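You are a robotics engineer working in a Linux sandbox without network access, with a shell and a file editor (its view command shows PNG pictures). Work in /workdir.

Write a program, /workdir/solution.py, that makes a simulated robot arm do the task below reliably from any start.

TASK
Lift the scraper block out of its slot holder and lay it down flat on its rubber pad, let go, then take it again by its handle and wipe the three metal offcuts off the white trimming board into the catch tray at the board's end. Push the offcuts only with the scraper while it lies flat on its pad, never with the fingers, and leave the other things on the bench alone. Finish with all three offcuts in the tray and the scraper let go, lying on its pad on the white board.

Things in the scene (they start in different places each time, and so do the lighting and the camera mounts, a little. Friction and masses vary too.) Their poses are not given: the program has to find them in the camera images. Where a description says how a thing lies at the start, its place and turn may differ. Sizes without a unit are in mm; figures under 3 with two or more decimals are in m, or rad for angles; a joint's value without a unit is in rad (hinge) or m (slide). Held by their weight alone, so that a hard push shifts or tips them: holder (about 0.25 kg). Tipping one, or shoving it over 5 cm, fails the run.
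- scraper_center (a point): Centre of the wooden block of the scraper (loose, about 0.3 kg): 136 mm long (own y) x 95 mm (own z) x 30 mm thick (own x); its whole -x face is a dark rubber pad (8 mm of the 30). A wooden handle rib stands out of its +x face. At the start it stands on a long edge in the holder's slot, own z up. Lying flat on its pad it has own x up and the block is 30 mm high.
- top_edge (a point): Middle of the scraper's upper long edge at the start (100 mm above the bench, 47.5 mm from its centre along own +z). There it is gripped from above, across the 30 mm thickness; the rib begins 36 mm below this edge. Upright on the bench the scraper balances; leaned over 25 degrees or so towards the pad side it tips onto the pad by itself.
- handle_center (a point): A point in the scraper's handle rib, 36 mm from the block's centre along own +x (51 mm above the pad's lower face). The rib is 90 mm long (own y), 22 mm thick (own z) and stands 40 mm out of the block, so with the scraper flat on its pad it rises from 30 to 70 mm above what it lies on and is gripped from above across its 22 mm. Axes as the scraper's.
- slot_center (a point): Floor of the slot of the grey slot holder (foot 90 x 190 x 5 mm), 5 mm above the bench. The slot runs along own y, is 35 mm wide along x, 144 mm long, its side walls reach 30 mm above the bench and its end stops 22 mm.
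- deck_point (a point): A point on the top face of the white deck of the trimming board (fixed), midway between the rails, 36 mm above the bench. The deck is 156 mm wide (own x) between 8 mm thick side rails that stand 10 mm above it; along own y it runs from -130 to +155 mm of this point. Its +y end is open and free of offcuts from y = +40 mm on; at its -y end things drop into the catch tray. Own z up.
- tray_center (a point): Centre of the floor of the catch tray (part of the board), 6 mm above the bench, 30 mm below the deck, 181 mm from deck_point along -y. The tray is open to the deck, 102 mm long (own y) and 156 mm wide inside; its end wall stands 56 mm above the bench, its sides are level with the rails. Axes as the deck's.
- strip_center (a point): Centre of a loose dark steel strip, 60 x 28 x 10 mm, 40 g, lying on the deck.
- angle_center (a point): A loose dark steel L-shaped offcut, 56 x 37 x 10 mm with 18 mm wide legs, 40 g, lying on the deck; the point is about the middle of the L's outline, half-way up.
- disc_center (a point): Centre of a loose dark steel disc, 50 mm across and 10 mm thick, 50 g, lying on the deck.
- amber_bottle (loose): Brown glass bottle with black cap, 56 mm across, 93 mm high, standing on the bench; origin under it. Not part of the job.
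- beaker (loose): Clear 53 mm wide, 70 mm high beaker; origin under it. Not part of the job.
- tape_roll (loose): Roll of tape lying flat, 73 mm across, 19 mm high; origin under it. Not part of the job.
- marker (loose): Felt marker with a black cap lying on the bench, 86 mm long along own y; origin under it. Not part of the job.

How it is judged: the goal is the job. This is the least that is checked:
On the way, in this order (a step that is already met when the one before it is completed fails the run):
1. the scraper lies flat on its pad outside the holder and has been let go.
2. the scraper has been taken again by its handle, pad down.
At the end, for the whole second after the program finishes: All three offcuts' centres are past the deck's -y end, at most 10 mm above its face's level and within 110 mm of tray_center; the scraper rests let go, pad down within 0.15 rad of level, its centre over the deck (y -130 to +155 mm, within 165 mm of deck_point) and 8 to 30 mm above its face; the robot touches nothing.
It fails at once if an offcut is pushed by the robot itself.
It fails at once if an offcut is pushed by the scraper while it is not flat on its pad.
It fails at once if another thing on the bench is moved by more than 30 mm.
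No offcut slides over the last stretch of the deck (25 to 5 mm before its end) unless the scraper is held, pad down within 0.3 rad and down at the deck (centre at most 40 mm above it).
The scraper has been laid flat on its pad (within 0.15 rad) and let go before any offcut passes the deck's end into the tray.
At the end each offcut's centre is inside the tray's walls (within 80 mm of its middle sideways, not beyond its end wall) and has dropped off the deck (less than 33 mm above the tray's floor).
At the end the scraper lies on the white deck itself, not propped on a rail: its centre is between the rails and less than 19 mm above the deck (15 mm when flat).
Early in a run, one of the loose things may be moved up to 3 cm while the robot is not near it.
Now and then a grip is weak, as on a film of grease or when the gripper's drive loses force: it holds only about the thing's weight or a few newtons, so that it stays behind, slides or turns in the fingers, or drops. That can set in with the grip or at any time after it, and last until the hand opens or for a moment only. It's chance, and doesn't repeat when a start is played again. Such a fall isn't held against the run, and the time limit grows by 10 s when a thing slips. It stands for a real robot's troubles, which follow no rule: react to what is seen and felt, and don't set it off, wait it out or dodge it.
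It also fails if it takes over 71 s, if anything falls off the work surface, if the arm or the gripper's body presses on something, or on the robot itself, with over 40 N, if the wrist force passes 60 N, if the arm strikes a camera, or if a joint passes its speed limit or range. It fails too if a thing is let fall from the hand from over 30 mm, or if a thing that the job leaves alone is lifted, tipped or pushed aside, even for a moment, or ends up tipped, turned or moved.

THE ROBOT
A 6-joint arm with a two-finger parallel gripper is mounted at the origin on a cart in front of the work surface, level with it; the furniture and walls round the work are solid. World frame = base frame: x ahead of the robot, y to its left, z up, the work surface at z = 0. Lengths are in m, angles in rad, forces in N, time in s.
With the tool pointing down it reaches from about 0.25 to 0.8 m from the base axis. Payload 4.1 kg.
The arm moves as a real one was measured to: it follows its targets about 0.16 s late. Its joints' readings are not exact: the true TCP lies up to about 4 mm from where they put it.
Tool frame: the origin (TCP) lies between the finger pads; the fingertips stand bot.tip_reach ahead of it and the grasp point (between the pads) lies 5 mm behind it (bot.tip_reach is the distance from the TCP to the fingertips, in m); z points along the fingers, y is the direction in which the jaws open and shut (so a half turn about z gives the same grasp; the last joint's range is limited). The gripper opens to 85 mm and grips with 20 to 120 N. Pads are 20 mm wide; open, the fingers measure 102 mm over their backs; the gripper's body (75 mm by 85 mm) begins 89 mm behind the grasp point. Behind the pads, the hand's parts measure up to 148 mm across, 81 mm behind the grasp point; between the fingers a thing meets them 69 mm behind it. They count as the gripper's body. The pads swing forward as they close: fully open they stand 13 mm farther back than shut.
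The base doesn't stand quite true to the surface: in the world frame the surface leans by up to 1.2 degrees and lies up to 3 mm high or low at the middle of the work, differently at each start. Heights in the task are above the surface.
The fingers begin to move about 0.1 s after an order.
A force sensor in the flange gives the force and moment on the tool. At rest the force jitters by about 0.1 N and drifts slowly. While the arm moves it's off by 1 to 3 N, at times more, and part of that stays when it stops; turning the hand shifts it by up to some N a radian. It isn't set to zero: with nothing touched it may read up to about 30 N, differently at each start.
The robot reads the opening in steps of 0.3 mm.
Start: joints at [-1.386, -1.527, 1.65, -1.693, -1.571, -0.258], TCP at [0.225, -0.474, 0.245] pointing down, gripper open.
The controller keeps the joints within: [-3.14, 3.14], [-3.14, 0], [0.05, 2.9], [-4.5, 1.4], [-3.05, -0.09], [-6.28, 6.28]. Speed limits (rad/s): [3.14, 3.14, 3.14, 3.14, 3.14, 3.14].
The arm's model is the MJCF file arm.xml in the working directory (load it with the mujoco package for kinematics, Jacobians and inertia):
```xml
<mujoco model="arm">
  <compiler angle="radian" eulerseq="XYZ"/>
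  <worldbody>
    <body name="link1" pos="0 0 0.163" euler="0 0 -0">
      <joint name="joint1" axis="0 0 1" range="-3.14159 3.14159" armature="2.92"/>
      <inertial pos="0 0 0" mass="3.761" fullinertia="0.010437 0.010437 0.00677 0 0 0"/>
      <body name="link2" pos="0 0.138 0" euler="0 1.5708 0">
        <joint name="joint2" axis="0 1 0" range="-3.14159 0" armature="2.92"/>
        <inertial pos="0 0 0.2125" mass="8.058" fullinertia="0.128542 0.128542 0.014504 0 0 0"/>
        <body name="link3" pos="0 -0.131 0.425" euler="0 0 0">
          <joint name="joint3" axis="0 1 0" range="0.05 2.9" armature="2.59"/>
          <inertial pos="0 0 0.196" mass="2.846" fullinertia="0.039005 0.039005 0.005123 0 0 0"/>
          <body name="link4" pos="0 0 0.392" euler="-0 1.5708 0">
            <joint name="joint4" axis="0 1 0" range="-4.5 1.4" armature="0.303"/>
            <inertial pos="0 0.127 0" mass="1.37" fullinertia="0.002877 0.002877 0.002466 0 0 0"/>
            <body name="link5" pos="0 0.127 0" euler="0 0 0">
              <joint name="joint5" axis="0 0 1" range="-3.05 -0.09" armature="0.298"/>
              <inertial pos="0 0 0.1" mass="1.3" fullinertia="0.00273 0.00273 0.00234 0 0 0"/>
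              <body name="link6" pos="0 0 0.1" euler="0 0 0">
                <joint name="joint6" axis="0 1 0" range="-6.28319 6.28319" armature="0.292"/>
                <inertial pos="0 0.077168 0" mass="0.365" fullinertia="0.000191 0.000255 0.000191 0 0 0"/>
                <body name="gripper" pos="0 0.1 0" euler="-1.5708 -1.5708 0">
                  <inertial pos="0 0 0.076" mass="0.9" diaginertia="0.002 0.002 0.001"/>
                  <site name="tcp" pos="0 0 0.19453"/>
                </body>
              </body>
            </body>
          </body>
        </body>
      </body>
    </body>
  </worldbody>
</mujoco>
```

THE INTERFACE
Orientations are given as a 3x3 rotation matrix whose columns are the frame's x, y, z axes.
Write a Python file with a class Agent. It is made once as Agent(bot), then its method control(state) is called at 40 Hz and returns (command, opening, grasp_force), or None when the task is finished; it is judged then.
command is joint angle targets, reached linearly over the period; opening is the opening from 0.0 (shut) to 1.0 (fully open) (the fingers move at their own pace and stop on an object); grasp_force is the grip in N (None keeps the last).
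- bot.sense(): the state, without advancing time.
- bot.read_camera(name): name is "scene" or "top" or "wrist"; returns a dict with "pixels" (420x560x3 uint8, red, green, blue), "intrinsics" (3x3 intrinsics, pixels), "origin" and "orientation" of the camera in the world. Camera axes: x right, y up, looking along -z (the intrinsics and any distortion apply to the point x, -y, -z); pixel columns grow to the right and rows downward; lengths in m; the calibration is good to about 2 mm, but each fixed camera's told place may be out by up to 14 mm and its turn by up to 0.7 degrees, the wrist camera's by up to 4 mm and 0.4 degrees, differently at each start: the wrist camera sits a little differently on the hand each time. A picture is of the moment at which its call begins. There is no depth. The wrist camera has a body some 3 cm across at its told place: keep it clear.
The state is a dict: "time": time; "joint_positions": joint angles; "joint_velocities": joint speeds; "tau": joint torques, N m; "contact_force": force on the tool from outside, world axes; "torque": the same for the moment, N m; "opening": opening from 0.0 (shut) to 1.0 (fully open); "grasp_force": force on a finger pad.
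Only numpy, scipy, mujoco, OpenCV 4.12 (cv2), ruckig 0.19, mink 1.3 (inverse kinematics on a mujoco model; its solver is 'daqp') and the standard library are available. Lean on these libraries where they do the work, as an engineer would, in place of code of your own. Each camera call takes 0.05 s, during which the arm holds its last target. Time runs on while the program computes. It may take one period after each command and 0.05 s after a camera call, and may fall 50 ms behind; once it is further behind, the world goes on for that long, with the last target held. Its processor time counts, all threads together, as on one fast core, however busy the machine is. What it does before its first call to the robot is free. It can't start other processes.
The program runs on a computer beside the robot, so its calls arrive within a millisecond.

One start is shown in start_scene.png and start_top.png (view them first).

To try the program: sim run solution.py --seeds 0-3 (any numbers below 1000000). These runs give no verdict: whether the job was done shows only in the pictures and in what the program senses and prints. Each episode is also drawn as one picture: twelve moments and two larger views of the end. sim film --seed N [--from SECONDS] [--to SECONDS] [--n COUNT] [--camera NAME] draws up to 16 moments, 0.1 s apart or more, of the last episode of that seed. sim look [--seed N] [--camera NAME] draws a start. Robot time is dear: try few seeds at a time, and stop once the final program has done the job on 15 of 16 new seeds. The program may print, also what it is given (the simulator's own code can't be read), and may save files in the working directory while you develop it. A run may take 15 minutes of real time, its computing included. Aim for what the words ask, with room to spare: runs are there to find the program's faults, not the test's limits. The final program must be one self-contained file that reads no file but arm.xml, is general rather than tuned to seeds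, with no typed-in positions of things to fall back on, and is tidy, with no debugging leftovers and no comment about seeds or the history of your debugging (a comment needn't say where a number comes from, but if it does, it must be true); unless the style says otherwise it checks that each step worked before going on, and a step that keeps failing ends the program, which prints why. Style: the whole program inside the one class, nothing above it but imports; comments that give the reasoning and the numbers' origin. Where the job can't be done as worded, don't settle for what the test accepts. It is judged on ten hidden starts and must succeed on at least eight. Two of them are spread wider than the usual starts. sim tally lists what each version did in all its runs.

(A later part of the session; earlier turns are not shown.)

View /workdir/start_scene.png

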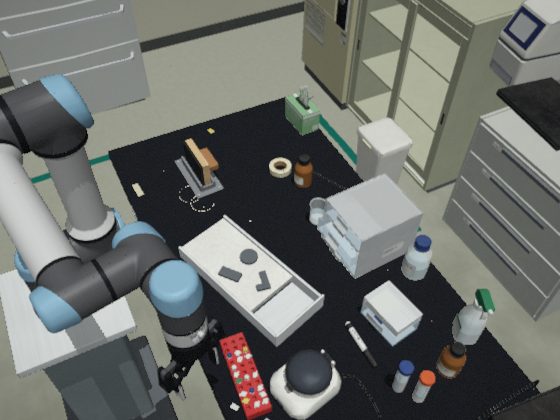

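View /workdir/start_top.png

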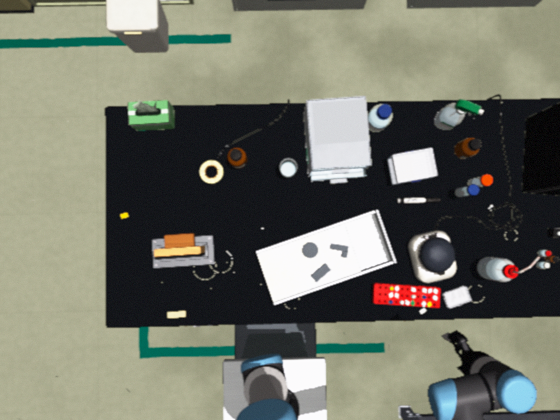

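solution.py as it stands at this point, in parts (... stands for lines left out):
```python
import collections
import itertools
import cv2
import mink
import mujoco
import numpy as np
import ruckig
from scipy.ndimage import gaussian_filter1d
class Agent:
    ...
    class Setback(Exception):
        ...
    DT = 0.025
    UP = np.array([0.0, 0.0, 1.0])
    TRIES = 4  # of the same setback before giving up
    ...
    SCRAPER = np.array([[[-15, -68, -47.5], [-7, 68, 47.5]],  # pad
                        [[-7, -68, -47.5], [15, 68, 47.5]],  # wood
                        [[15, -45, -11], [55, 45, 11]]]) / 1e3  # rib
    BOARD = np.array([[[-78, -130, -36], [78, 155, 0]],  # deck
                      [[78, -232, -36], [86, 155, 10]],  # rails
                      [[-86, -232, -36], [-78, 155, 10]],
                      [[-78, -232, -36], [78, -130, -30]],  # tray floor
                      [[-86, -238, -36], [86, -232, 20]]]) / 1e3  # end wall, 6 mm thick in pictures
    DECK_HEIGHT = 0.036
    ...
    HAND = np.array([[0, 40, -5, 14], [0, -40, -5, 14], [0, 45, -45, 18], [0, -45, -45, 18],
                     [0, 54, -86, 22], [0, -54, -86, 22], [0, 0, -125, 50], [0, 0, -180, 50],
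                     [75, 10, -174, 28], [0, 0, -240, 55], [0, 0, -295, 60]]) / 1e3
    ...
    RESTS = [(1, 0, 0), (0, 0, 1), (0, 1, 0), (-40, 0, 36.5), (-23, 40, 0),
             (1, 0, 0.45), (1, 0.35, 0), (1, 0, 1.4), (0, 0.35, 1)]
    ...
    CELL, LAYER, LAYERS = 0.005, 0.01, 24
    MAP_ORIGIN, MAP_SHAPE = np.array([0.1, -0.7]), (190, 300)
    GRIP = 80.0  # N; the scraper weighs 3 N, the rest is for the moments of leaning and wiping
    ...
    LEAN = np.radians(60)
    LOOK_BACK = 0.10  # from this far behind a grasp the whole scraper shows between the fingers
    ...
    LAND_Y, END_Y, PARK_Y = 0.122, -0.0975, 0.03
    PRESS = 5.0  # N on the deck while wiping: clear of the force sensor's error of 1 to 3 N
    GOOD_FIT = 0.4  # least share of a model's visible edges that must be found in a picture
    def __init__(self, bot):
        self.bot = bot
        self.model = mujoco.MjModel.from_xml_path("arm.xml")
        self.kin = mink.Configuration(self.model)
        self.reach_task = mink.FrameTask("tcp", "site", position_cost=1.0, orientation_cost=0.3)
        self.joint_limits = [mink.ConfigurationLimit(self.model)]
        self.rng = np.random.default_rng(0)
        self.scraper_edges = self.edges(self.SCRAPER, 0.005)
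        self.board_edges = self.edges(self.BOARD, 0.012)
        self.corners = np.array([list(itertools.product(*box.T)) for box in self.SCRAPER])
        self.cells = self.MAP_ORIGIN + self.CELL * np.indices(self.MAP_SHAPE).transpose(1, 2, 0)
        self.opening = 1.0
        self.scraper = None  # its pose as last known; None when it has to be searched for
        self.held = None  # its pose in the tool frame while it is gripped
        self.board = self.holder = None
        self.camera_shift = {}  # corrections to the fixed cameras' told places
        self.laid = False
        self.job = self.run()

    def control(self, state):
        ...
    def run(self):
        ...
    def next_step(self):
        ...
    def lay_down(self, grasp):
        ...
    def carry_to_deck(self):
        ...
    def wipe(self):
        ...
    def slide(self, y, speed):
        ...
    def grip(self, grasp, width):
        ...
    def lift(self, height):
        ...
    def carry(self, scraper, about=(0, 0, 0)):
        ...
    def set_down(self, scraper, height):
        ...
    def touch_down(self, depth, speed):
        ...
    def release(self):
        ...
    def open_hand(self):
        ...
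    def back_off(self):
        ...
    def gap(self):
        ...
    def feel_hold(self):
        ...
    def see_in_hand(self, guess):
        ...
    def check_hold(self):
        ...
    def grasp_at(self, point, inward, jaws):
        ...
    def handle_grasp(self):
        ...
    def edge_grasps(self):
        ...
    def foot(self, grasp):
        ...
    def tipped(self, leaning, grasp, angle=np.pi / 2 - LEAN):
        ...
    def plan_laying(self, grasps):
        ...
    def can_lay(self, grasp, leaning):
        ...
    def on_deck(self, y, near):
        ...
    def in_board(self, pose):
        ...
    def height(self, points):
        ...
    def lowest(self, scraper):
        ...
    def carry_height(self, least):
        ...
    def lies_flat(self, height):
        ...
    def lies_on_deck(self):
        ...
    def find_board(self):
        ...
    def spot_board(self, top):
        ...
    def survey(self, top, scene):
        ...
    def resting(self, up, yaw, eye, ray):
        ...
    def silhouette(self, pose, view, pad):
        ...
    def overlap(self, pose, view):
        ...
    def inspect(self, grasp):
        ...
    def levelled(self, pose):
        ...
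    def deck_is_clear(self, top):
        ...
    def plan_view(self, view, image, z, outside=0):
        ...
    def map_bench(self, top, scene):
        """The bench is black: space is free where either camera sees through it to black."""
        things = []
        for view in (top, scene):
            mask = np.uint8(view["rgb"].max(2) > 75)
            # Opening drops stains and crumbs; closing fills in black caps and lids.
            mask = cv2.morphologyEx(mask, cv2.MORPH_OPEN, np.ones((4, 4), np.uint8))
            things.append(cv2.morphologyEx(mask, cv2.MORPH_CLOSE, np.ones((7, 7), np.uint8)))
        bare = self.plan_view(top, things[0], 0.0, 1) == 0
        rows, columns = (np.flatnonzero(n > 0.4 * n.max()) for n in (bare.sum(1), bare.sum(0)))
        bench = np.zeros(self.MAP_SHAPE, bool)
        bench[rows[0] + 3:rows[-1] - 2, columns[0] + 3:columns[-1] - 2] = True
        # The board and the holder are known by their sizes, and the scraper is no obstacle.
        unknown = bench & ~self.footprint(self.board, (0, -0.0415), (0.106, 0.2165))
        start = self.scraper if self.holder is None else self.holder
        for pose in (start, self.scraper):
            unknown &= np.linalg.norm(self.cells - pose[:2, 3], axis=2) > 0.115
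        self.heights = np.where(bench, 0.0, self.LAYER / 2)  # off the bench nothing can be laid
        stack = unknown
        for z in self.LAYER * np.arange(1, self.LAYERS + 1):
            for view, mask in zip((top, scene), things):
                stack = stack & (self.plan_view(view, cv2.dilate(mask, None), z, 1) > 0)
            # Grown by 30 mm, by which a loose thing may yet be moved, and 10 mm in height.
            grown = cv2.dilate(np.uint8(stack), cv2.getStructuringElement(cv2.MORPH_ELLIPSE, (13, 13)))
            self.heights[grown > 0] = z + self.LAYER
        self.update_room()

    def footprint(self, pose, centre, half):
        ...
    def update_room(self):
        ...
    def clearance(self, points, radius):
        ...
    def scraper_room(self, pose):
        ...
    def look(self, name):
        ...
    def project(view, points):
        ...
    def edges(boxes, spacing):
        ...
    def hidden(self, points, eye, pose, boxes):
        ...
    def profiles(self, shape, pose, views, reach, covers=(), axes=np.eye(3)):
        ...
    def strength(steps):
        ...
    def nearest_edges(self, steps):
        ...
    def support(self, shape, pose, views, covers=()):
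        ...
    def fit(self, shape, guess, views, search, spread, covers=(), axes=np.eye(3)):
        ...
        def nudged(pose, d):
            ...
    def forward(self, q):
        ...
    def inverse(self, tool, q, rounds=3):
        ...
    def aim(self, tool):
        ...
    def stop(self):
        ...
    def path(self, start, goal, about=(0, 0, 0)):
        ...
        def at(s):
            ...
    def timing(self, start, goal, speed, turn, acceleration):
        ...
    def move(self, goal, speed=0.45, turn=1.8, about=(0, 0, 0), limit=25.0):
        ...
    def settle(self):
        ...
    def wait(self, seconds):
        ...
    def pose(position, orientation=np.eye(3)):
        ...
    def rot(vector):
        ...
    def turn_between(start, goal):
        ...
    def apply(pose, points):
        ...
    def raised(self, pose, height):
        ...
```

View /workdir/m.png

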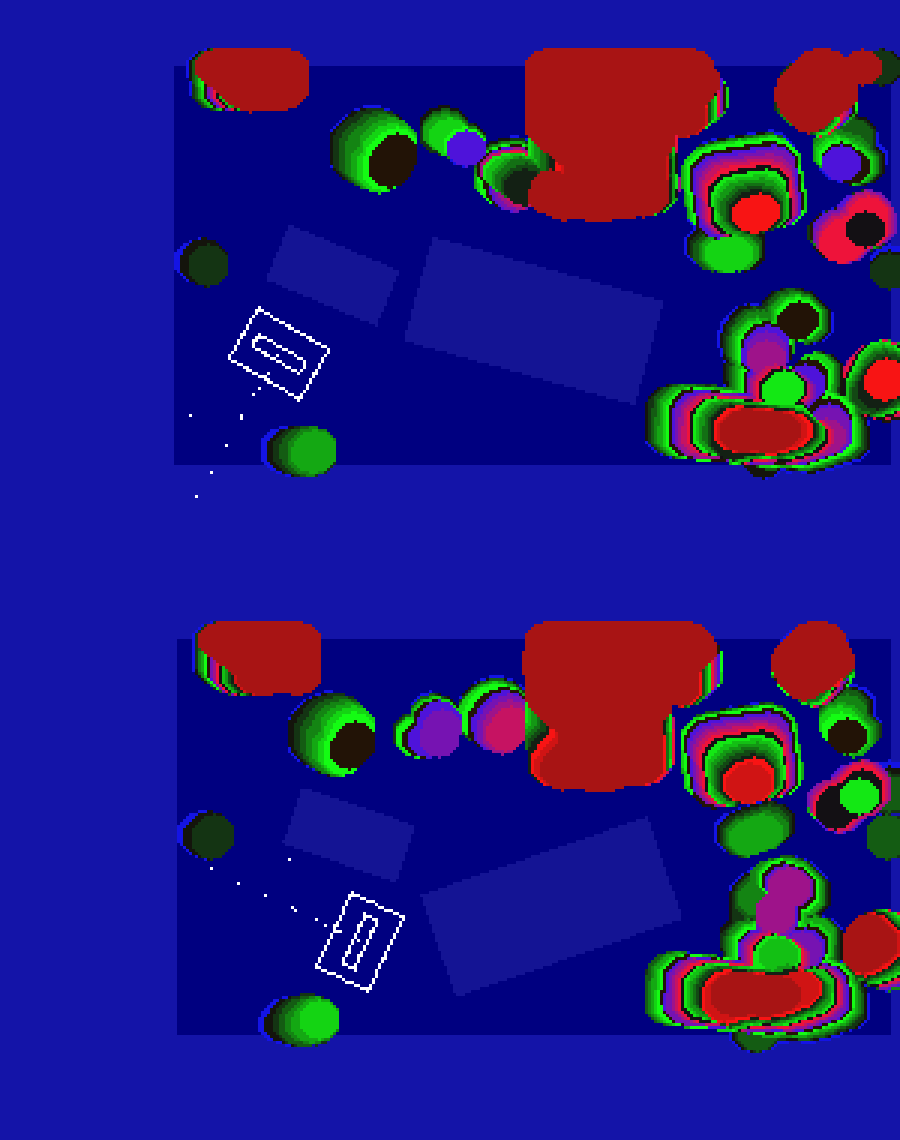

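```bash
cd /workdir; python - <<'E'
s=open('solution.py').read()
s=s.replace('''mask = np.uint8(view["rgb"].max(2) > 75)''','''mask = np.uint8((view["rgb"].max(2) > 75) | (np.ptp(view["rgb"], axis=2) > 25))''')
s=s.replace('''        self.bot = bot
''','''        cv2.setNumThreads(1)  # all threads' time counts against the clock
        self.bot = bot
''')
open('solution.py','w').write(s)
E
OPENBLAS_NUM_THREADS=1 python -m cProfile -s cumtime off.py | grep -E "cpu|string" | head -30
cat solution.py devtail.py > dev.py; sim run dev.py --seeds 1
```

```text
cpu 0.12980316999999997
cpu 0.49968918400000006
cpu 0.12915432000000004
cpu 0.5028316070000001
      126    0.000    0.000    1.232    0.010 <string>:880(g)
      124    0.000    0.000    1.232    0.010 <string>:446(find_board)
        2    0.002    0.001    0.743    0.372 <string>:492(survey)
       18    0.005    0.000    0.681    0.038 <string>:887(fit)
       18    0.208    0.012    0.669    0.037 <string>:734(fit)
      148    0.073    0.000    0.353    0.002 <string>:689(profiles)
        2    0.008    0.004    0.254    0.127 <string>:480(spot_board)
   122/63    0.000    0.000    0.147    0.002 <string>:899(control)
   122/63    0.000    0.000    0.147    0.002 <string>:82(control)
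   122/63    0.000    0.000    0.147    0.002 <string>:92(run)
        2    0.003    0.001    0.132    0.066 <string>:592(map_bench)
      912    0.055    0.000    0.120    0.000 <string>:709(<genexpr>)
      264    0.020    0.000    0.067    0.000 <string>:681(hidden)
      864    0.012    0.000    0.064    0.000 <string>:520(resting)
      992    0.005    0.000    0.052    0.000 <string>:541(overlap)
      480    0.027    0.000    0.051    0.000 <string>:635(clearance)
      160    0.002    0.000    0.049    0.000 <string>:771(inverse)
      992    0.015    0.000    0.046    0.000 <string>:530(silhouette)
      124    0.000    0.000    0.038    0.000 <string>:821(move)
      124    0.001    0.000    0.033    0.000 <string>:782(aim)
      100    0.001    0.000    0.028    0.000 <string>:585(plan_view)
        2    0.002    0.001    0.026    0.013 <string>:623(update_room)
       22    0.000    0.000    0.022    0.001 <string>:729(support)
     2838    0.002    0.000    0.018    0.000 <string>:854(rot)
     1358    0.012    0.000    0.012    0.000 <string>:425(height)
      196    0.001    0.000    0.011    0.000 <string>:352(tipped)
seed 1: ran (57.89 s, 1.24 s of it while the program computed)
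  peaks (forces smoothed over 0.04 s; joint_speed as a share of its limit): {'wrist_N': 23.53, 'joint_speed': 0.6}
  printed:
      2.0 fit B ['wrist'] [471.  -83.7  38.5  -0.3  -0.2  57.3  19.1] d [  8.8 -13.1   2.5] q 0.73
      2.0 fit B ['wrist'] [ 500.  -167.9   35.2    0.3    0.4   57.3 -161. ] d [ 12.2 -18.4  -0.8] q 0.51
      2.0 fit B ['top'] [464.3 -68.2  38.5  -0.3  -0.2  57.3  18.2] d [-6.7 15.5  0. ] q 0.64
      2.0 fit B ['scene'] [479.7 -84.9  38.5  -0.3  -0.2  57.3  18.1] d [ 8.7 -1.2 -0. ] q 0.68
      2.0 fit S ['top', 'scene'] [605.  214.4  54.9  -1.1   0.2  57.3 -18.9] d [ 0.1 -1.1  6.7] q 0.74
      2.0 fit S ['top', 'scene'] [605.1 215.3  50.7  -1.1  16.   55.  -19.2] d [  1.    3.2 -17.3] q 0.71
      2.0 fit S ['top', 'scene'] [605.7 216.5  51.6  -1.   19.4  53.9 -19.4] d [ -0.5  -0.4 -16.4] q 0.70
      2.0 fit S ['top', 'scene'] [605.  214.4  54.9  -1.1   0.2  57.3 -18.9] d [-1.9 -5.9  6.7] q 0.74
      2.0 fit S ['top', 'scene'] [601.6 204.4  57.6  -0.9  56.9   6.3 -27.2] d [ -2.5  -7.6 -11.1] q 0.66
      plan [ 424.   187.6   38.2   49.8   -0.    28.4 -115.9] 0.02
      4.2 fit S ['wrist'] [603.7 211.2  50.   -1.3  -1.3  57.3 -17.7] d [-1.3 -3.3 -4.8] q 0.73
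      plan [ 424.   187.6   38.2   49.8   -0.    28.4 -115.9] 0.02
      6.1 fit S ['wrist'] [601.1 211.4  54.9   0.1  -2.7  57.2 -17.7] d [-3.   0.3  4.2] q 0.62
      grip 6.1 w 25.8 F 79
      7.1 fit S ['wrist'] [600.5 211.5  94.6   0.   -2.7  57.2 -17.7] d [ 0.  -0.  -0.2] q 0.63
      9.1 fit S ['wrist'] [ 428.6  192.2   80.3   49.4   -0.2   29.1 -114.6] d [ 1.1 -1.  -0.1] q 0.56
      touch at 11.0 lowest -0.5
      13.9 fit S ['wrist'] [ 433.5  204.5   16.5   57.3   -0.7    0.2 -115.1] d [3.5 4.5 0.1] q 0.81
      15.9 fit S ['wrist'] [ 435.   207.3   17.4   57.3   -1.9   -0.2 -115. ] d [1.3 3.  0.5] q 0.77
      grip 15.9 w 18.7 F 79
    16.6 s: the scraper slipped out of the hand
      21.5 fit S ['top', 'scene'] [431.8 204.5  23.4  57.2   2.   -2.   64. ] d [-0.5 -0.4  7.1] q 0.82
      21.5 fit S ['top', 'scene'] [ 431.8  204.5   23.4   57.2   -2.     2.  -116. ] d [-0.5 -0.4  7.1] q 0.82
      21.5 fit S ['top', 'scene'] [ 433.5  205.5   31.4   49.    -4.2   29.4 -115.9] d [-3.  -0.9 -3.2] q 0.64
      21.5 fit S ['top', 'scene'] [431.7 204.6  23.5  57.2   2.9  -2.1  64.2] d [  1.1   1.5 -14.4] q 0.82
      21.5 fit S ['top', 'scene'] [431.8 204.5  23.4  57.2   2.   -2.   64. ] d [-0.5 -0.4  7.1] q 0.82
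      24.3 fit S ['wrist'] [ 434.8  208.4   16.1   57.3   -2.     1.3 -115. ] d [ 3.   3.9 -7.3] q 0.73
      26.3 fit S ['wrist'] [ 436.8  211.    17.3   57.3   -1.7   -0.2 -115. ] d [1.8 2.7 0.7] q 0.79
      grip 26.3 w 18.7 F 79
    27.0 s: the scraper slipped out of the hand
      31.9 fit S ['top', 'scene'] [433.5 208.3  23.5  57.2   1.8  -2.1  64.2] d [-0.3 -0.4  7.2] q 0.82
      31.9 fit S ['top', 'scene'] [ 433.5  208.3   23.5   57.2   -1.8    2.1 -115.8] d [-0.3 -0.4  7.2] q 0.82
      31.9 fit S ['top', 'scene'] [ 433.6  208.2   24.1   57.2   -1.9    3.  -115.9] d [ -4.5  -1.9 -10.4] q 0.82
      31.9 fit S ['top', 'scene'] [433.5 208.3  23.6  57.2   2.8  -2.2  64.5] d [  1.3   1.6 -14.4] q 0.82
      31.9 fit S ['top', 'scene'] [433.5 208.3  23.5  57.2   1.8  -2.1  64.2] d [-0.3 -0.4  7.2] q 0.82
      34.7 fit S ['wrist'] [ 436.5  212.3   16.    57.2   -1.9    2.1 -115. ] d [ 2.8  4.  -8.1] q 0.71
      36.7 fit S ['wrist'] [ 437.3  213.9   18.6   57.1   -3.7    1.9 -115. ] d [0.5 1.8 1.8] q 0.69
      grip 36.7 w 18.4 F 81
    37.0 s: the hand ran into something
      touch at 37.7 lowest -3.2
      40.7 fit S ['wrist'] [ 437.5  215.    16.5   57.2   -2.5    1.3 -115. ] d [ 1.2  2.9 -0.7] q 0.74
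      42.7 fit S ['wrist'] [ 438.9  216.8   16.8   57.3   -0.9    1.2 -115.1] d [ 1.2  1.9 -0.2] q 0.69
      grip 42.7 w 18.4 F 81
      43.9 fit S ['wrist'] [ 438.7  217.1   77.9   57.3   -1.     1.2 -115. ] d [0.2 0.2 0.2] q 0.71
      45.5 fit S ['wrist'] [430.6  34.2  74.8  57.3   1.9  -0.3 -70.8] d [0.3 0.3 0.2] q 0.68
      45.5 fit B ['wrist'] [473.7 -84.2  38.8  -0.3  -0.2  57.3  19.1] d [ 2.8 -0.5  0.2] q 0.81
      touch at 47.1 lowest 38.4
      54.6 fit S ['wrist'] [462.9 -52.8  53.6  57.3  -1.2   0.3 -70.5] d [-1.1  3.  -0. ] q 0.74
    Done: the deck is clear and the scraper lies on it.
    d/r_21361575.pkl final [ -0.1  33.2  15.   57.3  -0.    0.  -89.6]
seed 1 drawn, picture: /workdir/pics/film_3_1.png
1 run
```

View /workdir/pics/film_3_1.png

```bash
cd /workdir; python -c "import matplotlib; print(matplotlib.__version__)"; cat > lg.py <<'E'
import pickle,sys,numpy as np,mujoco
np.set_printoptions(suppress=True,linewidth=170)
D=pickle.load(open(sys.argv[1],'rb')); m=mujoco.MjModel.from_xml_path('arm.xml'); d=mujoco.MjData(m)
for a in sys.argv[2:]:
    t0,t1,k=map(float,a.split(':')); print('--')
    for st,q,T,ph in [l for l in D['L'] if t0<=l[0]['time']<=t1][::int(k)]:
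        d.qpos[:]=st['joint_positions']; mujoco.mj_kinematics(m,d)
        print('%.2f %-10s'%(st['time'],ph),(d.site_xpos[0]*1e3).round(1),'tz %.1f'%(T[2,3]*1e3),'F',st['contact_force'].round(1),'w %.1f g %.0f'%(st['opening']*85,st['grasp_force']))
E
python lg.py d/r_21361575.pkl 5:7:3 10:12:3 15:17:2 36.5:37.3:2 46.3:53:5
```

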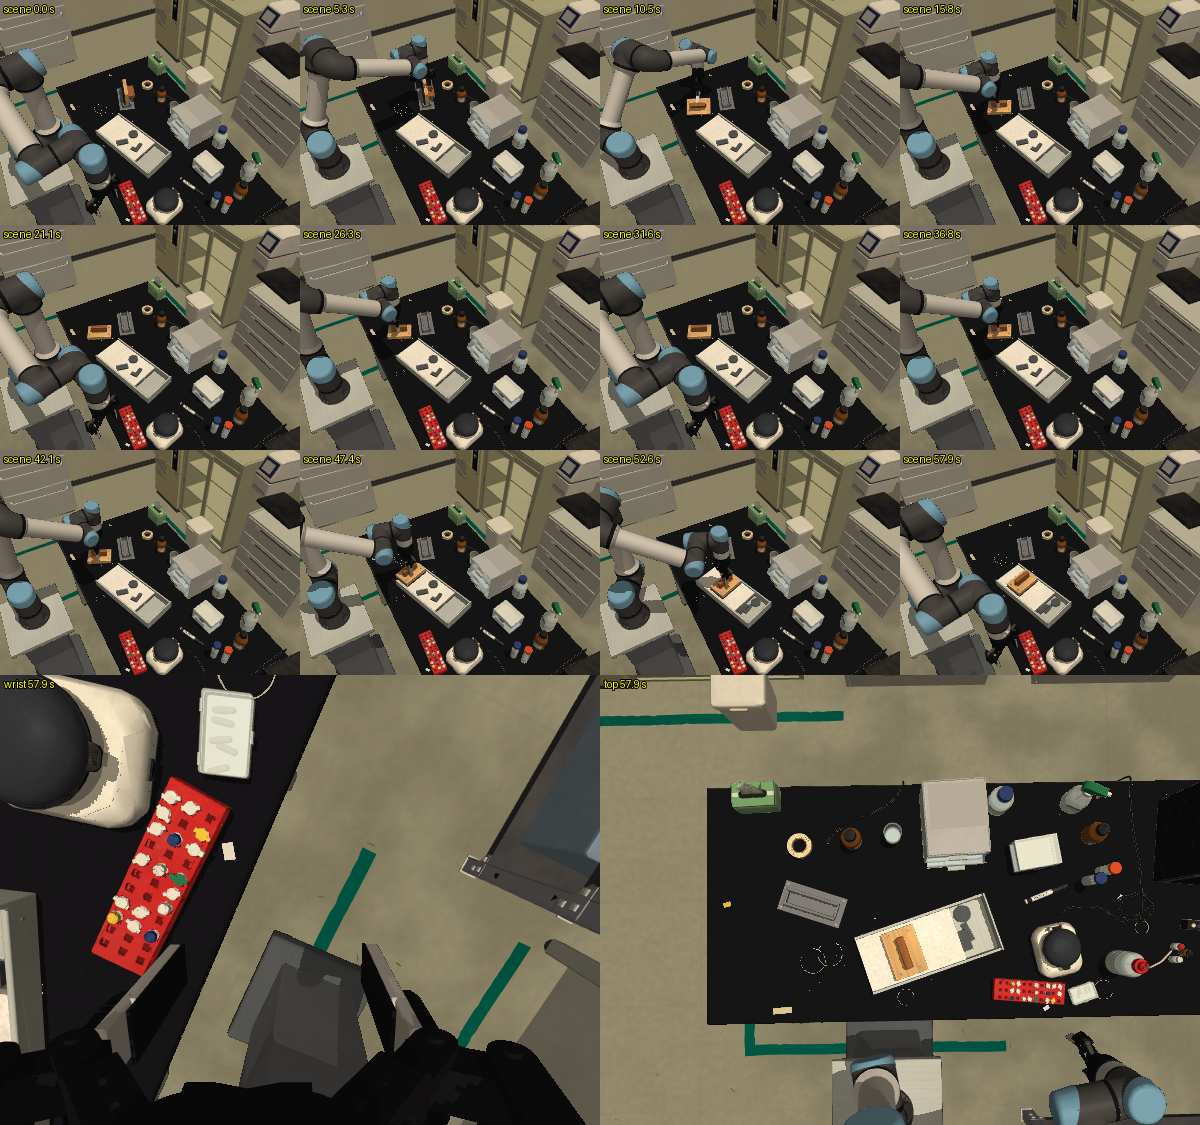

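```text
--
5.01 grip       [604.7 211.7 111. ] tz 90.7 F [-1.1 -0.7 -2.9] w 85.1 g 0
5.08 grip       [604.3 211.6 101. ] tz 88.0 F [-1.4  0.3 -3.5] w 85.1 g 0
5.16 grip       [604.  211.4  94.1] tz 87.5 F [-0.8 -1.3 -3. ] w 85.1 g 0
5.23 grip       [603.8 211.4  90.3] tz 87.5 F [-0.3  0.7 -3.4] w 85.1 g 0
5.31 grip       [603.8 211.3  88.6] tz 87.5 F [-0.9 -0.3 -3. ] w 85.1 g 0
5.38 grip       [603.8 211.3  87.9] tz 87.5 F [-0.8 -0.6 -2.7] w 85.1 g 0
5.46 grip       [603.8 211.3  87.7] tz 87.5 F [-0.6 -0.7 -2.6] w 85.1 g 0
5.53 grip       [603.8 211.3  87.6] tz 87.5 F [-0.5 -0.6 -2.2] w 85.1 g 0
5.61 grip       [603.8 211.3  87.6] tz 87.5 F [-0.7 -0.6 -2.6] w 82.6 g 0
5.68 grip       [603.8 211.3  87.5] tz 87.5 F [-0.7 -0.7 -2.7] w 71.6 g 0
5.76 grip       [603.8 211.3  87.5] tz 87.5 F [-0.8 -0.5 -2.8] w 60.3 g 0
5.83 grip       [603.8 211.3  87.5] tz 87.5 F [-0.8 -0.7 -2.5] w 49.3 g 0
5.91 grip       [603.8 211.3  87.5] tz 87.5 F [-0.4 -0.4 -1.8] w 38.1 g 1
5.98 grip       [604.2 211.2  87.9] tz 87.5 F [-0.9 -2.3  5.5] w 27.4 g 46
6.06 grip       [604.2 211.3  88.2] tz 87.5 F [-1.5 -1.7  3.9] w 25.8 g 79
6.18 lift       [604.2 211.3  88.2] tz 87.6 F [-1.4 -1.6  4. ] w 25.8 g 79
6.26 lift       [604.2 211.3  88.2] tz 88.5 F [-1.4 -1.3  3.5] w 25.8 g 79
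6.33 lift       [604.1 211.3  88.3] tz 91.2 F [-0.5 -0.6 -0.9] w 25.8 g 79
6.41 lift       [603.7 211.3  88.6] tz 95.9 F [-1.3 -0.5 -6.4] w 25.8 g 79
6.48 lift       [603.5 211.3  90.7] tz 102.5 F [-0.1 -0.9 -7.7] w 25.8 g 79
6.56 lift       [603.5 211.3  94.9] tz 110.0 F [-0.3  0.3 -7. ] w 25.8 g 79
6.63 lift       [603.5 211.3 100.7] tz 117.2 F [-0.1 -0.7 -6.7] w 25.8 g 79
6.71 lift       [603.6 211.3 107.5] tz 122.9 F [-2.1 -1.9 -5.4] w 25.8 g 79
6.78 lift       [603.7 211.3 114.3] tz 126.7 F [-1.3 -0.1 -6.7] w 25.8 g 79
6.86 lift       [603.7 211.3 120.1] tz 128.4 F [-0.1  0.5 -6.4] w 25.8 g 79
6.93 lift       [603.8 211.3 124.3] tz 128.8 F [-1.  -0.3 -6.2] w 25.8 g 79
--
10.01 touch_down [438.2 217.   64.7] tz 64.4 F [ 2.8 -3.4 -8.6] w 25.8 g 79
10.08 touch_down [438.2 217.   64.6] tz 63.5 F [ 3.2 -3.5 -8.1] w 25.8 g 79
10.16 touch_down [438.2 217.   64.2] tz 62.6 F [ 3.  -3.7 -7.9] w 25.8 g 79
10.23 touch_down [438.2 217.   63.5] tz 61.7 F [ 3.2 -3.6 -7.9] w 25.8 g 79
10.31 touch_down [438.2 217.   62.6] tz 60.8 F [ 3.5 -3.4 -8.3] w 25.8 g 79
10.38 touch_down [438.2 217.   61.8] tz 59.9 F [ 3.4 -3.4 -7.9] w 25.8 g 79
10.46 touch_down [438.2 217.   60.9] tz 59.0 F [ 3.4 -3.  -7.7] w 25.8 g 79
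10.53 touch_down [438.2 217.   60. ] tz 58.1 F [ 3.4 -3.  -8.3] w 25.8 g 79
10.61 touch_down [438.2 217.   59.1] tz 57.2 F [ 3.9 -2.9 -8.5] w 25.8 g 79
10.68 touch_down [438.2 217.   58.2] tz 56.3 F [ 3.  -3.5 -8.1] w 25.8 g 79
10.76 touch_down [438.2 217.   57.3] tz 55.4 F [ 3.  -3.2 -8.5] w 25.8 g 79
10.83 touch_down [438.2 217.   56.5] tz 54.5 F [ 4.6 -2.4 -4.8] w 25.8 g 79
10.91 touch_down [438.4 216.9  55.9] tz 56.3 F [ 7.3 -0.9  0.4] w 25.8 g 80
10.98 touch_down [438.4 216.9  56. ] tz 56.3 F [ 5.4 -1.8 -1.8] w 25.8 g 80
11.06 open_hand  [438.4 216.9  56.2] tz 56.3 F [ 4.8 -2.1 -3.3] w 25.8 g 80
11.13 open_hand  [438.3 216.9  56.3] tz 56.3 F [ 4.1 -3.6 -5.2] w 28.4 g 32
11.21 open_hand  [438.3 216.9  56.2] tz 56.3 F [ 3.3 -3.8 -6. ] w 39.0 g 1
11.28 open_hand  [438.3 216.9  56.2] tz 56.3 F [ 3.6 -3.9 -6.2] w 50.3 g 1
11.36 open_hand  [438.3 216.9  56.2] tz 56.3 F [ 3.6 -3.6 -6. ] w 61.6 g 1
11.43 open_hand  [438.3 216.9  56.2] tz 56.3 F [ 3.2 -3.5 -6.3] w 72.9 g 1
11.51 open_hand  [438.3 216.9  56.2] tz 56.3 F [ 3.7 -3.6 -6.7] w 83.8 g 1
11.58 open_hand  [438.3 216.9  56.2] tz 56.4 F [ 4.  -3.6 -6.4] w 85.1 g 1
11.66 open_hand  [438.2 217.   56.2] tz 57.1 F [ 3.6 -3.9 -6.3] w 85.1 g 1
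11.73 open_hand  [438.4 217.3  56.4] tz 58.4 F [ 3.4 -3.9 -7.1] w 85.1 g 1
11.81 open_hand  [438.9 218.3  57. ] tz 60.4 F [ 2.8 -3.9 -7. ] w 85.1 g 1
11.88 open_hand  [439.8 220.2  58.2] tz 63.1 F [ 2.8 -3.6 -6.4] w 85.1 g 1
11.96 open_hand  [441.2 223.   60. ] tz 66.0 F [ 3.6 -4.1 -6.1] w 85.1 g 1
--
15.01 grip       [433.5 204.6  54.6] tz 53.5 F [ 2.5 -5.8 -2.9] w 85.1 g 0
15.06 grip       [433.5 204.6  54. ] tz 53.5 F [ 2.6 -4.9 -3.2] w 85.1 g 0
15.11 grip       [433.6 204.6  53.8] tz 53.5 F [ 2.3 -5.8 -2.9] w 85.1 g 0
15.16 grip       [433.6 204.6  53.6] tz 53.5 F [ 2.2 -5.3 -2.7] w 85.1 g 0
15.21 grip       [433.6 204.6  53.5] tz 53.5 F [ 2.1 -5.6 -2.9] w 85.1 g 0
15.26 grip       [433.6 204.7  53.5] tz 53.5 F [ 2.4 -5.3 -3.1] w 85.1 g 0
15.31 grip       [433.6 204.7  53.5] tz 53.5 F [ 2.4 -5.2 -3.1] w 82.6 g 0
15.36 grip       [433.6 204.7  53.5] tz 53.5 F [ 2.3 -5.3 -3.2] w 75.5 g 0
15.41 grip       [433.6 204.7  53.5] tz 53.5 F [ 2.4 -5.5 -3.2] w 68.0 g 0
15.46 grip       [433.6 204.6  53.5] tz 53.5 F [ 2.4 -5.5 -3. ] w 60.3 g 0
15.51 grip       [433.6 204.6  53.5] tz 53.5 F [ 2.3 -5.2 -2.9] w 52.9 g 0
15.56 grip       [433.6 204.7  53.5] tz 53.5 F [ 2.3 -5.5 -2.9] w 45.5 g 0
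15.61 grip       [433.6 204.6  53.5] tz 53.5 F [ 2.4 -5.2 -2.9] w 38.1 g 0
15.66 grip       [433.6 204.7  53.5] tz 53.5 F [ 2.4 -5.3 -2.9] w 30.6 g 0
15.71 grip       [433.6 204.4  53.5] tz 53.5 F [ -0.6 -10.6   0.3] w 23.2 g 2
15.76 grip       [433.8 204.5  53.9] tz 53.5 F [-2.2 -6.9  9.4] w 18.7 g 79
15.81 grip       [433.8 204.5  53.9] tz 53.5 F [-2.9 -7.3  8.9] w 18.7 g 79
15.86 lift       [433.8 204.5  53.9] tz 53.5 F [-3.1 -7.3  8.6] w 18.7 g 79
15.96 lift       [433.8 204.5  53.9] tz 53.7 F [-2.2 -7.5  7. ] w 18.7 g 79
16.01 lift       [433.8 204.5  53.9] tz 54.4 F [-1.7 -7.6  6.3] w 18.7 g 79
16.06 lift       [433.8 204.5  53.8] tz 56.0 F [ 2.9 -5.9 -2.3] w 19.7 g 53
16.11 lift       [433.6 204.6  53.9] tz 58.4 F [ 2.  -5.4 -5.9] w 19.7 g 51
16.16 lift       [433.4 204.6  54.6] tz 61.8 F [ 2.3 -4.3 -6.2] w 19.7 g 50
16.21 lift       [433.4 204.6  55.9] tz 66.1 F [ 2.  -4.6 -6.3] w 19.7 g 48
16.26 lift       [433.4 204.6  58.1] tz 71.2 F [ 2.5 -3.9 -6. ] w 19.7 g 45
16.31 lift       [433.4 204.6  61.1] tz 76.9 F [ 2.9 -3.5 -6.2] w 19.7 g 42
16.36 lift       [433.4 204.7  65. ] tz 82.9 F [ 2.2 -4.2 -6. ] w 19.7 g 38
16.41 lift       [433.5 204.7  69.6] tz 88.9 F [ 2.9 -4.3 -5.7] w 19.7 g 34
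16.46 lift       [433.5 204.7  74.8] tz 94.5 F [ 2.5 -4.  -6.2] w 19.0 g 39
16.51 lift       [433.6 204.7  80.3] tz 99.5 F [ 1.6 -5.1 -6.1] w 18.1 g 48
16.56 lift       [433.6 204.7  85.9] tz 103.6 F [ 2.6 -4.5 -6.6] w 17.1 g 49
16.61 back_off   [433.7 204.7  91.4] tz 91.4 F [ 2.7 -5.  -3.3] w 10.0 g 0
16.66 back_off   [433.9 204.7  96.2] tz 91.4 F [ 1.5 -5.3 -0.5] w 0.6 g 0
16.71 back_off   [434.3 204.8  97. ] tz 91.4 F [ 2.2 -4.9 -1.9] w 0.0 g 0
16.76 back_off   [434.  204.7  95.1] tz 91.4 F [ 2.3 -4.9 -3.2] w 0.0 g 0
16.81 back_off   [433.7 204.7  93.4] tz 91.4 F [ 2.  -4.8 -3.4] w 0.0 g 0
16.86 back_off   [433.7 204.7  92.5] tz 91.4 F [ 2.5 -4.4 -3.5] w 0.0 g 0
16.91 back_off   [433.7 204.7  92. ] tz 91.4 F [ 2.5 -4.9 -3.5] w 0.0 g 0
16.96 back_off   [433.7 204.7  91.7] tz 91.4 F [ 2.5 -4.9 -3. ] w 0.0 g 0
--
36.52 grip       [437.  210.6  53. ] tz 53.0 F [ 2.3 -5.  -3. ] w 30.6 g 0
36.57 grip       [437.  210.3  53. ] tz 53.0 F [ 2.  -6.2 -1.6] w 23.2 g 1
36.62 grip       [437.3 210.6  53.6] tz 53.0 F [-7.7 -7.8 23. ] w 18.4 g 81
36.67 grip       [437.2 210.5  53.7] tz 53.0 F [-5.3 -6.5 18.5] w 18.4 g 81
36.72 lift       [437.2 210.5  53.8] tz 53.0 F [-5.3 -6.6 17.8] w 18.4 g 81
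36.82 lift       [437.2 210.5  53.7] tz 53.2 F [-4.9 -6.4 17.8] w 18.4 g 81
36.87 lift       [437.2 210.5  53.8] tz 53.9 F [-4.7 -6.6 17.8] w 18.4 g 81
36.92 lift       [437.2 210.4  53.8] tz 55.5 F [-4.3 -7.2 14.8] w 18.4 g 81
36.97 lift       [437.1 210.4  54. ] tz 58.0 F [-1.2 -7.5  6.4] w 18.4 g 81
37.02 back_off   [437.  210.4  54.4] tz 54.4 F [ 2.9 -4.9 -6.3] w 18.4 g 80
37.07 back_off   [436.8 210.5  55.4] tz 54.4 F [ 1.9 -5.  -5.6] w 18.4 g 80
37.12 back_off   [437.  210.5  55.8] tz 54.4 F [ 2.3 -4.8 -6. ] w 18.4 g 80
37.17 back_off   [436.9 210.4  55.2] tz 54.4 F [ 2.3 -4.6 -6.5] w 18.4 g 80
37.22 back_off   [436.8 210.4  54.8] tz 54.4 F [ 2.5 -5.2 -6.9] w 18.4 g 80
37.27 back_off   [436.7 210.4  54.5] tz 54.4 F [ 2.  -4.7 -6.5] w 18.4 g 80
--
46.32 touch_down [433.8  31.4  98.2] tz 98.4 F [ 1.4 -2.3 -6.4] w 18.4 g 80
46.44 touch_down [433.8  31.4  98. ] tz 96.9 F [ 1.3 -2.  -6.1] w 18.4 g 80
46.57 touch_down [433.8  31.4  97.1] tz 95.4 F [ 1.7 -2.8 -6.5] w 18.4 g 80
46.69 touch_down [433.8  31.4  95.7] tz 93.9 F [ 2.2 -2.2 -6.3] w 18.4 g 80
46.82 touch_down [433.8  31.4  94.2] tz 92.4 F [ 2.3 -2.5 -6. ] w 18.4 g 80
46.94 touch_down [433.9  31.4  92.8] tz 92.8 F [ 2.6 -1.6 -2.4] w 18.4 g 80
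47.07 touch_down [434.1  31.4  92.5] tz 92.8 F [ 2.4 -2.  -0.5] w 18.4 g 80
47.19 slide      [433.9  31.4  92.7] tz 92.7 F [ 2.4 -2.1 -2.4] w 18.4 g 80
47.32 slide      [433.9  31.4  92.7] tz 92.6 F [ 2.6 -2.3 -2.6] w 18.4 g 80
47.44 slide      [434.   31.3  92.7] tz 92.6 F [ 2.  -1.8 -2.1] w 18.4 g 80
47.57 slide      [434.5  29.8  92.5] tz 92.6 F [ 1.4  0.1 -1.7] w 18.4 g 80
47.69 slide      [436.2  24.8  92.5] tz 92.6 F [ 0.7  0.5 -1.4] w 18.4 g 80
47.82 slide      [438.5  18.2  92.5] tz 92.7 F [ 1.4 -0.1 -0.8] w 18.4 g 80
47.94 slide      [440.9  11.1  92.6] tz 92.7 F [ 1.7  0.1 -1.1] w 18.4 g 80
48.07 slide      [443.4   4.1  92.6] tz 92.8 F [ 2.1 -0.8 -1.5] w 18.4 g 80
48.19 slide      [445.8  -3.   92.6] tz 92.8 F [ 2.7  0.  -3. ] w 18.4 g 80
48.32 slide      [448.3 -10.1  92.6] tz 92.8 F [ 1.  -0.3 -2.3] w 18.4 g 80
48.44 slide      [450.7 -17.2  92.6] tz 92.7 F [ 0.7 -0.2 -2.3] w 18.4 g 80
48.57 slide      [453.2 -24.3  92.6] tz 92.7 F [ 0.9 -1.1 -2.2] w 18.4 g 80
48.69 slide      [455.6 -31.4  92.6] tz 92.7 F [ 1.1  0.  -3.2] w 18.4 g 80
48.82 slide      [458.1 -38.4  92.6] tz 92.6 F [ 1.   0.2 -2.4] w 18.4 g 80
48.94 slide      [460.5 -45.5  92.5] tz 92.7 F [ 0.8 -0.7 -1.9] w 18.4 g 80
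49.07 slide      [463.  -52.6  92.5] tz 92.7 F [ 1.1 -0.9 -1.5] w 18.4 g 80
49.19 slide      [465.4 -59.7  92.5] tz 92.6 F [ 1.5 -0.5 -3.1] w 18.4 g 80
49.32 slide      [467.9 -66.8  92.5] tz 92.6 F [ 1.5 -0.6 -3. ] w 18.4 g 80
49.44 slide      [470.4 -73.9  92.5] tz 92.6 F [ 1.4  0.1 -2.6] w 18.4 g 80
49.57 slide      [472.8 -80.9  92.4] tz 92.6 F [ 1.1  0.8 -1.5] w 18.4 g 80
49.69 slide      [475.3 -88.   92.4] tz 92.5 F [ 1.3 -0.9 -2.3] w 18.4 g 80
49.82 slide      [477.7 -95.1  92.4] tz 92.5 F [ 0.8  0.2 -1.1] w 18.4 g 80
49.94 slide      [ 480.2 -102.2   92.4] tz 92.6 F [ 0.6  0.3 -1.9] w 18.4 g 80
50.07 slide      [ 482.6 -109.3   92.4] tz 92.6 F [ 1.   0.3 -2.1] w 18.4 g 80
50.19 slide      [ 485.  -116.3   92.4] tz 92.5 F [ 0.8 -0.4 -2.7] w 18.4 g 80
50.32 slide      [ 487.5 -123.4   92.4] tz 92.5 F [ 0.8  0.2 -2.4] w 18.4 g 80
50.44 slide      [ 490.  -130.6   92.3] tz 92.4 F [ 1.2 -2.1 -5.5] w 18.4 g 80
50.57 slide      [ 492.4 -137.8   92.2] tz 92.2 F [ 1.4 -2.1 -5.3] w 18.4 g 79
50.69 slide      [ 494.9 -144.9   92. ] tz 92.0 F [ 2.1 -1.8 -6.2] w 18.4 g 79
50.82 slide      [ 497.3 -151.9   91.9] tz 91.8 F [ 2.  -1.7 -6.1] w 18.4 g 79
50.94 slide      [ 499.8 -159.    91.7] tz 91.7 F [ 2.7 -1.5 -5.4] w 18.4 g 79
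51.07 slide      [ 502.2 -166.1   91.5] tz 91.5 F [ 2.2 -1.6 -6.2] w 18.4 g 79
51.19 slide      [ 504.3 -172.2   91.3] tz 91.3 F [ 2.1 -1.5 -5.6] w 18.4 g 79
51.32 slide      [ 505.3 -175.    91.1] tz 91.1 F [ 1.8 -0.9 -3.8] w 18.4 g 79
51.44 slide      [ 505.5 -175.2   91. ] tz 91.0 F [ 2.  -1.7 -3. ] w 18.4 g 79
51.57 slide      [ 504.4 -172.3   91. ] tz 90.9 F [ 2.8 -5.  -3.3] w 18.4 g 79
51.69 slide      [ 501.7 -164.4   90.9] tz 90.7 F [ 3.7 -5.  -3.6] w 18.4 g 79
51.82 slide      [ 498.  -153.5   90.9] tz 90.6 F [ 3.3 -4.9 -2.1] w 18.4 g 79
51.94 slide      [ 494.1 -142.    90.9] tz 90.6 F [ 2.5 -4.8 -2.5] w 18.4 g 80
52.07 slide      [ 490.  -130.2   90.8] tz 90.6 F [ 2.3 -6.2 -2.1] w 18.4 g 80
52.19 slide      [ 486.  -118.5   90.8] tz 90.5 F [ 3.5 -5.5 -0.3] w 18.4 g 80
52.32 slide      [ 481.9 -106.7   90.8] tz 90.5 F [ 3.6 -5.1 -1. ] w 18.4 g 80
52.44 slide      [477.8 -94.9  90.8] tz 90.5 F [ 2.6 -4.1 -1. ] w 18.4 g 80
52.57 slide      [473.8 -83.1  90.8] tz 90.5 F [ 3.5 -6.2  0.6] w 18.4 g 80
52.69 slide      [469.8 -71.5  90.8] tz 90.6 F [ 2.6 -4.8  0.1] w 18.4 g 80
52.82 slide      [466.5 -62.2  90.9] tz 90.6 F [ 3.4 -5.  -0.8] w 18.4 g 80
52.94 release    [464.9 -57.6  90.9] tz 90.7 F [ 3.4 -4.7 -0.3] w 18.4 g 80
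Traceback (most recent call last):
  File "<string>", line 1, in <module>
    import matplotlib; print(matplotlib.__version__)
    ^^^^^^^^^^^^^^^^^
ModuleNotFoundError: No module named 'matplotlib'
```

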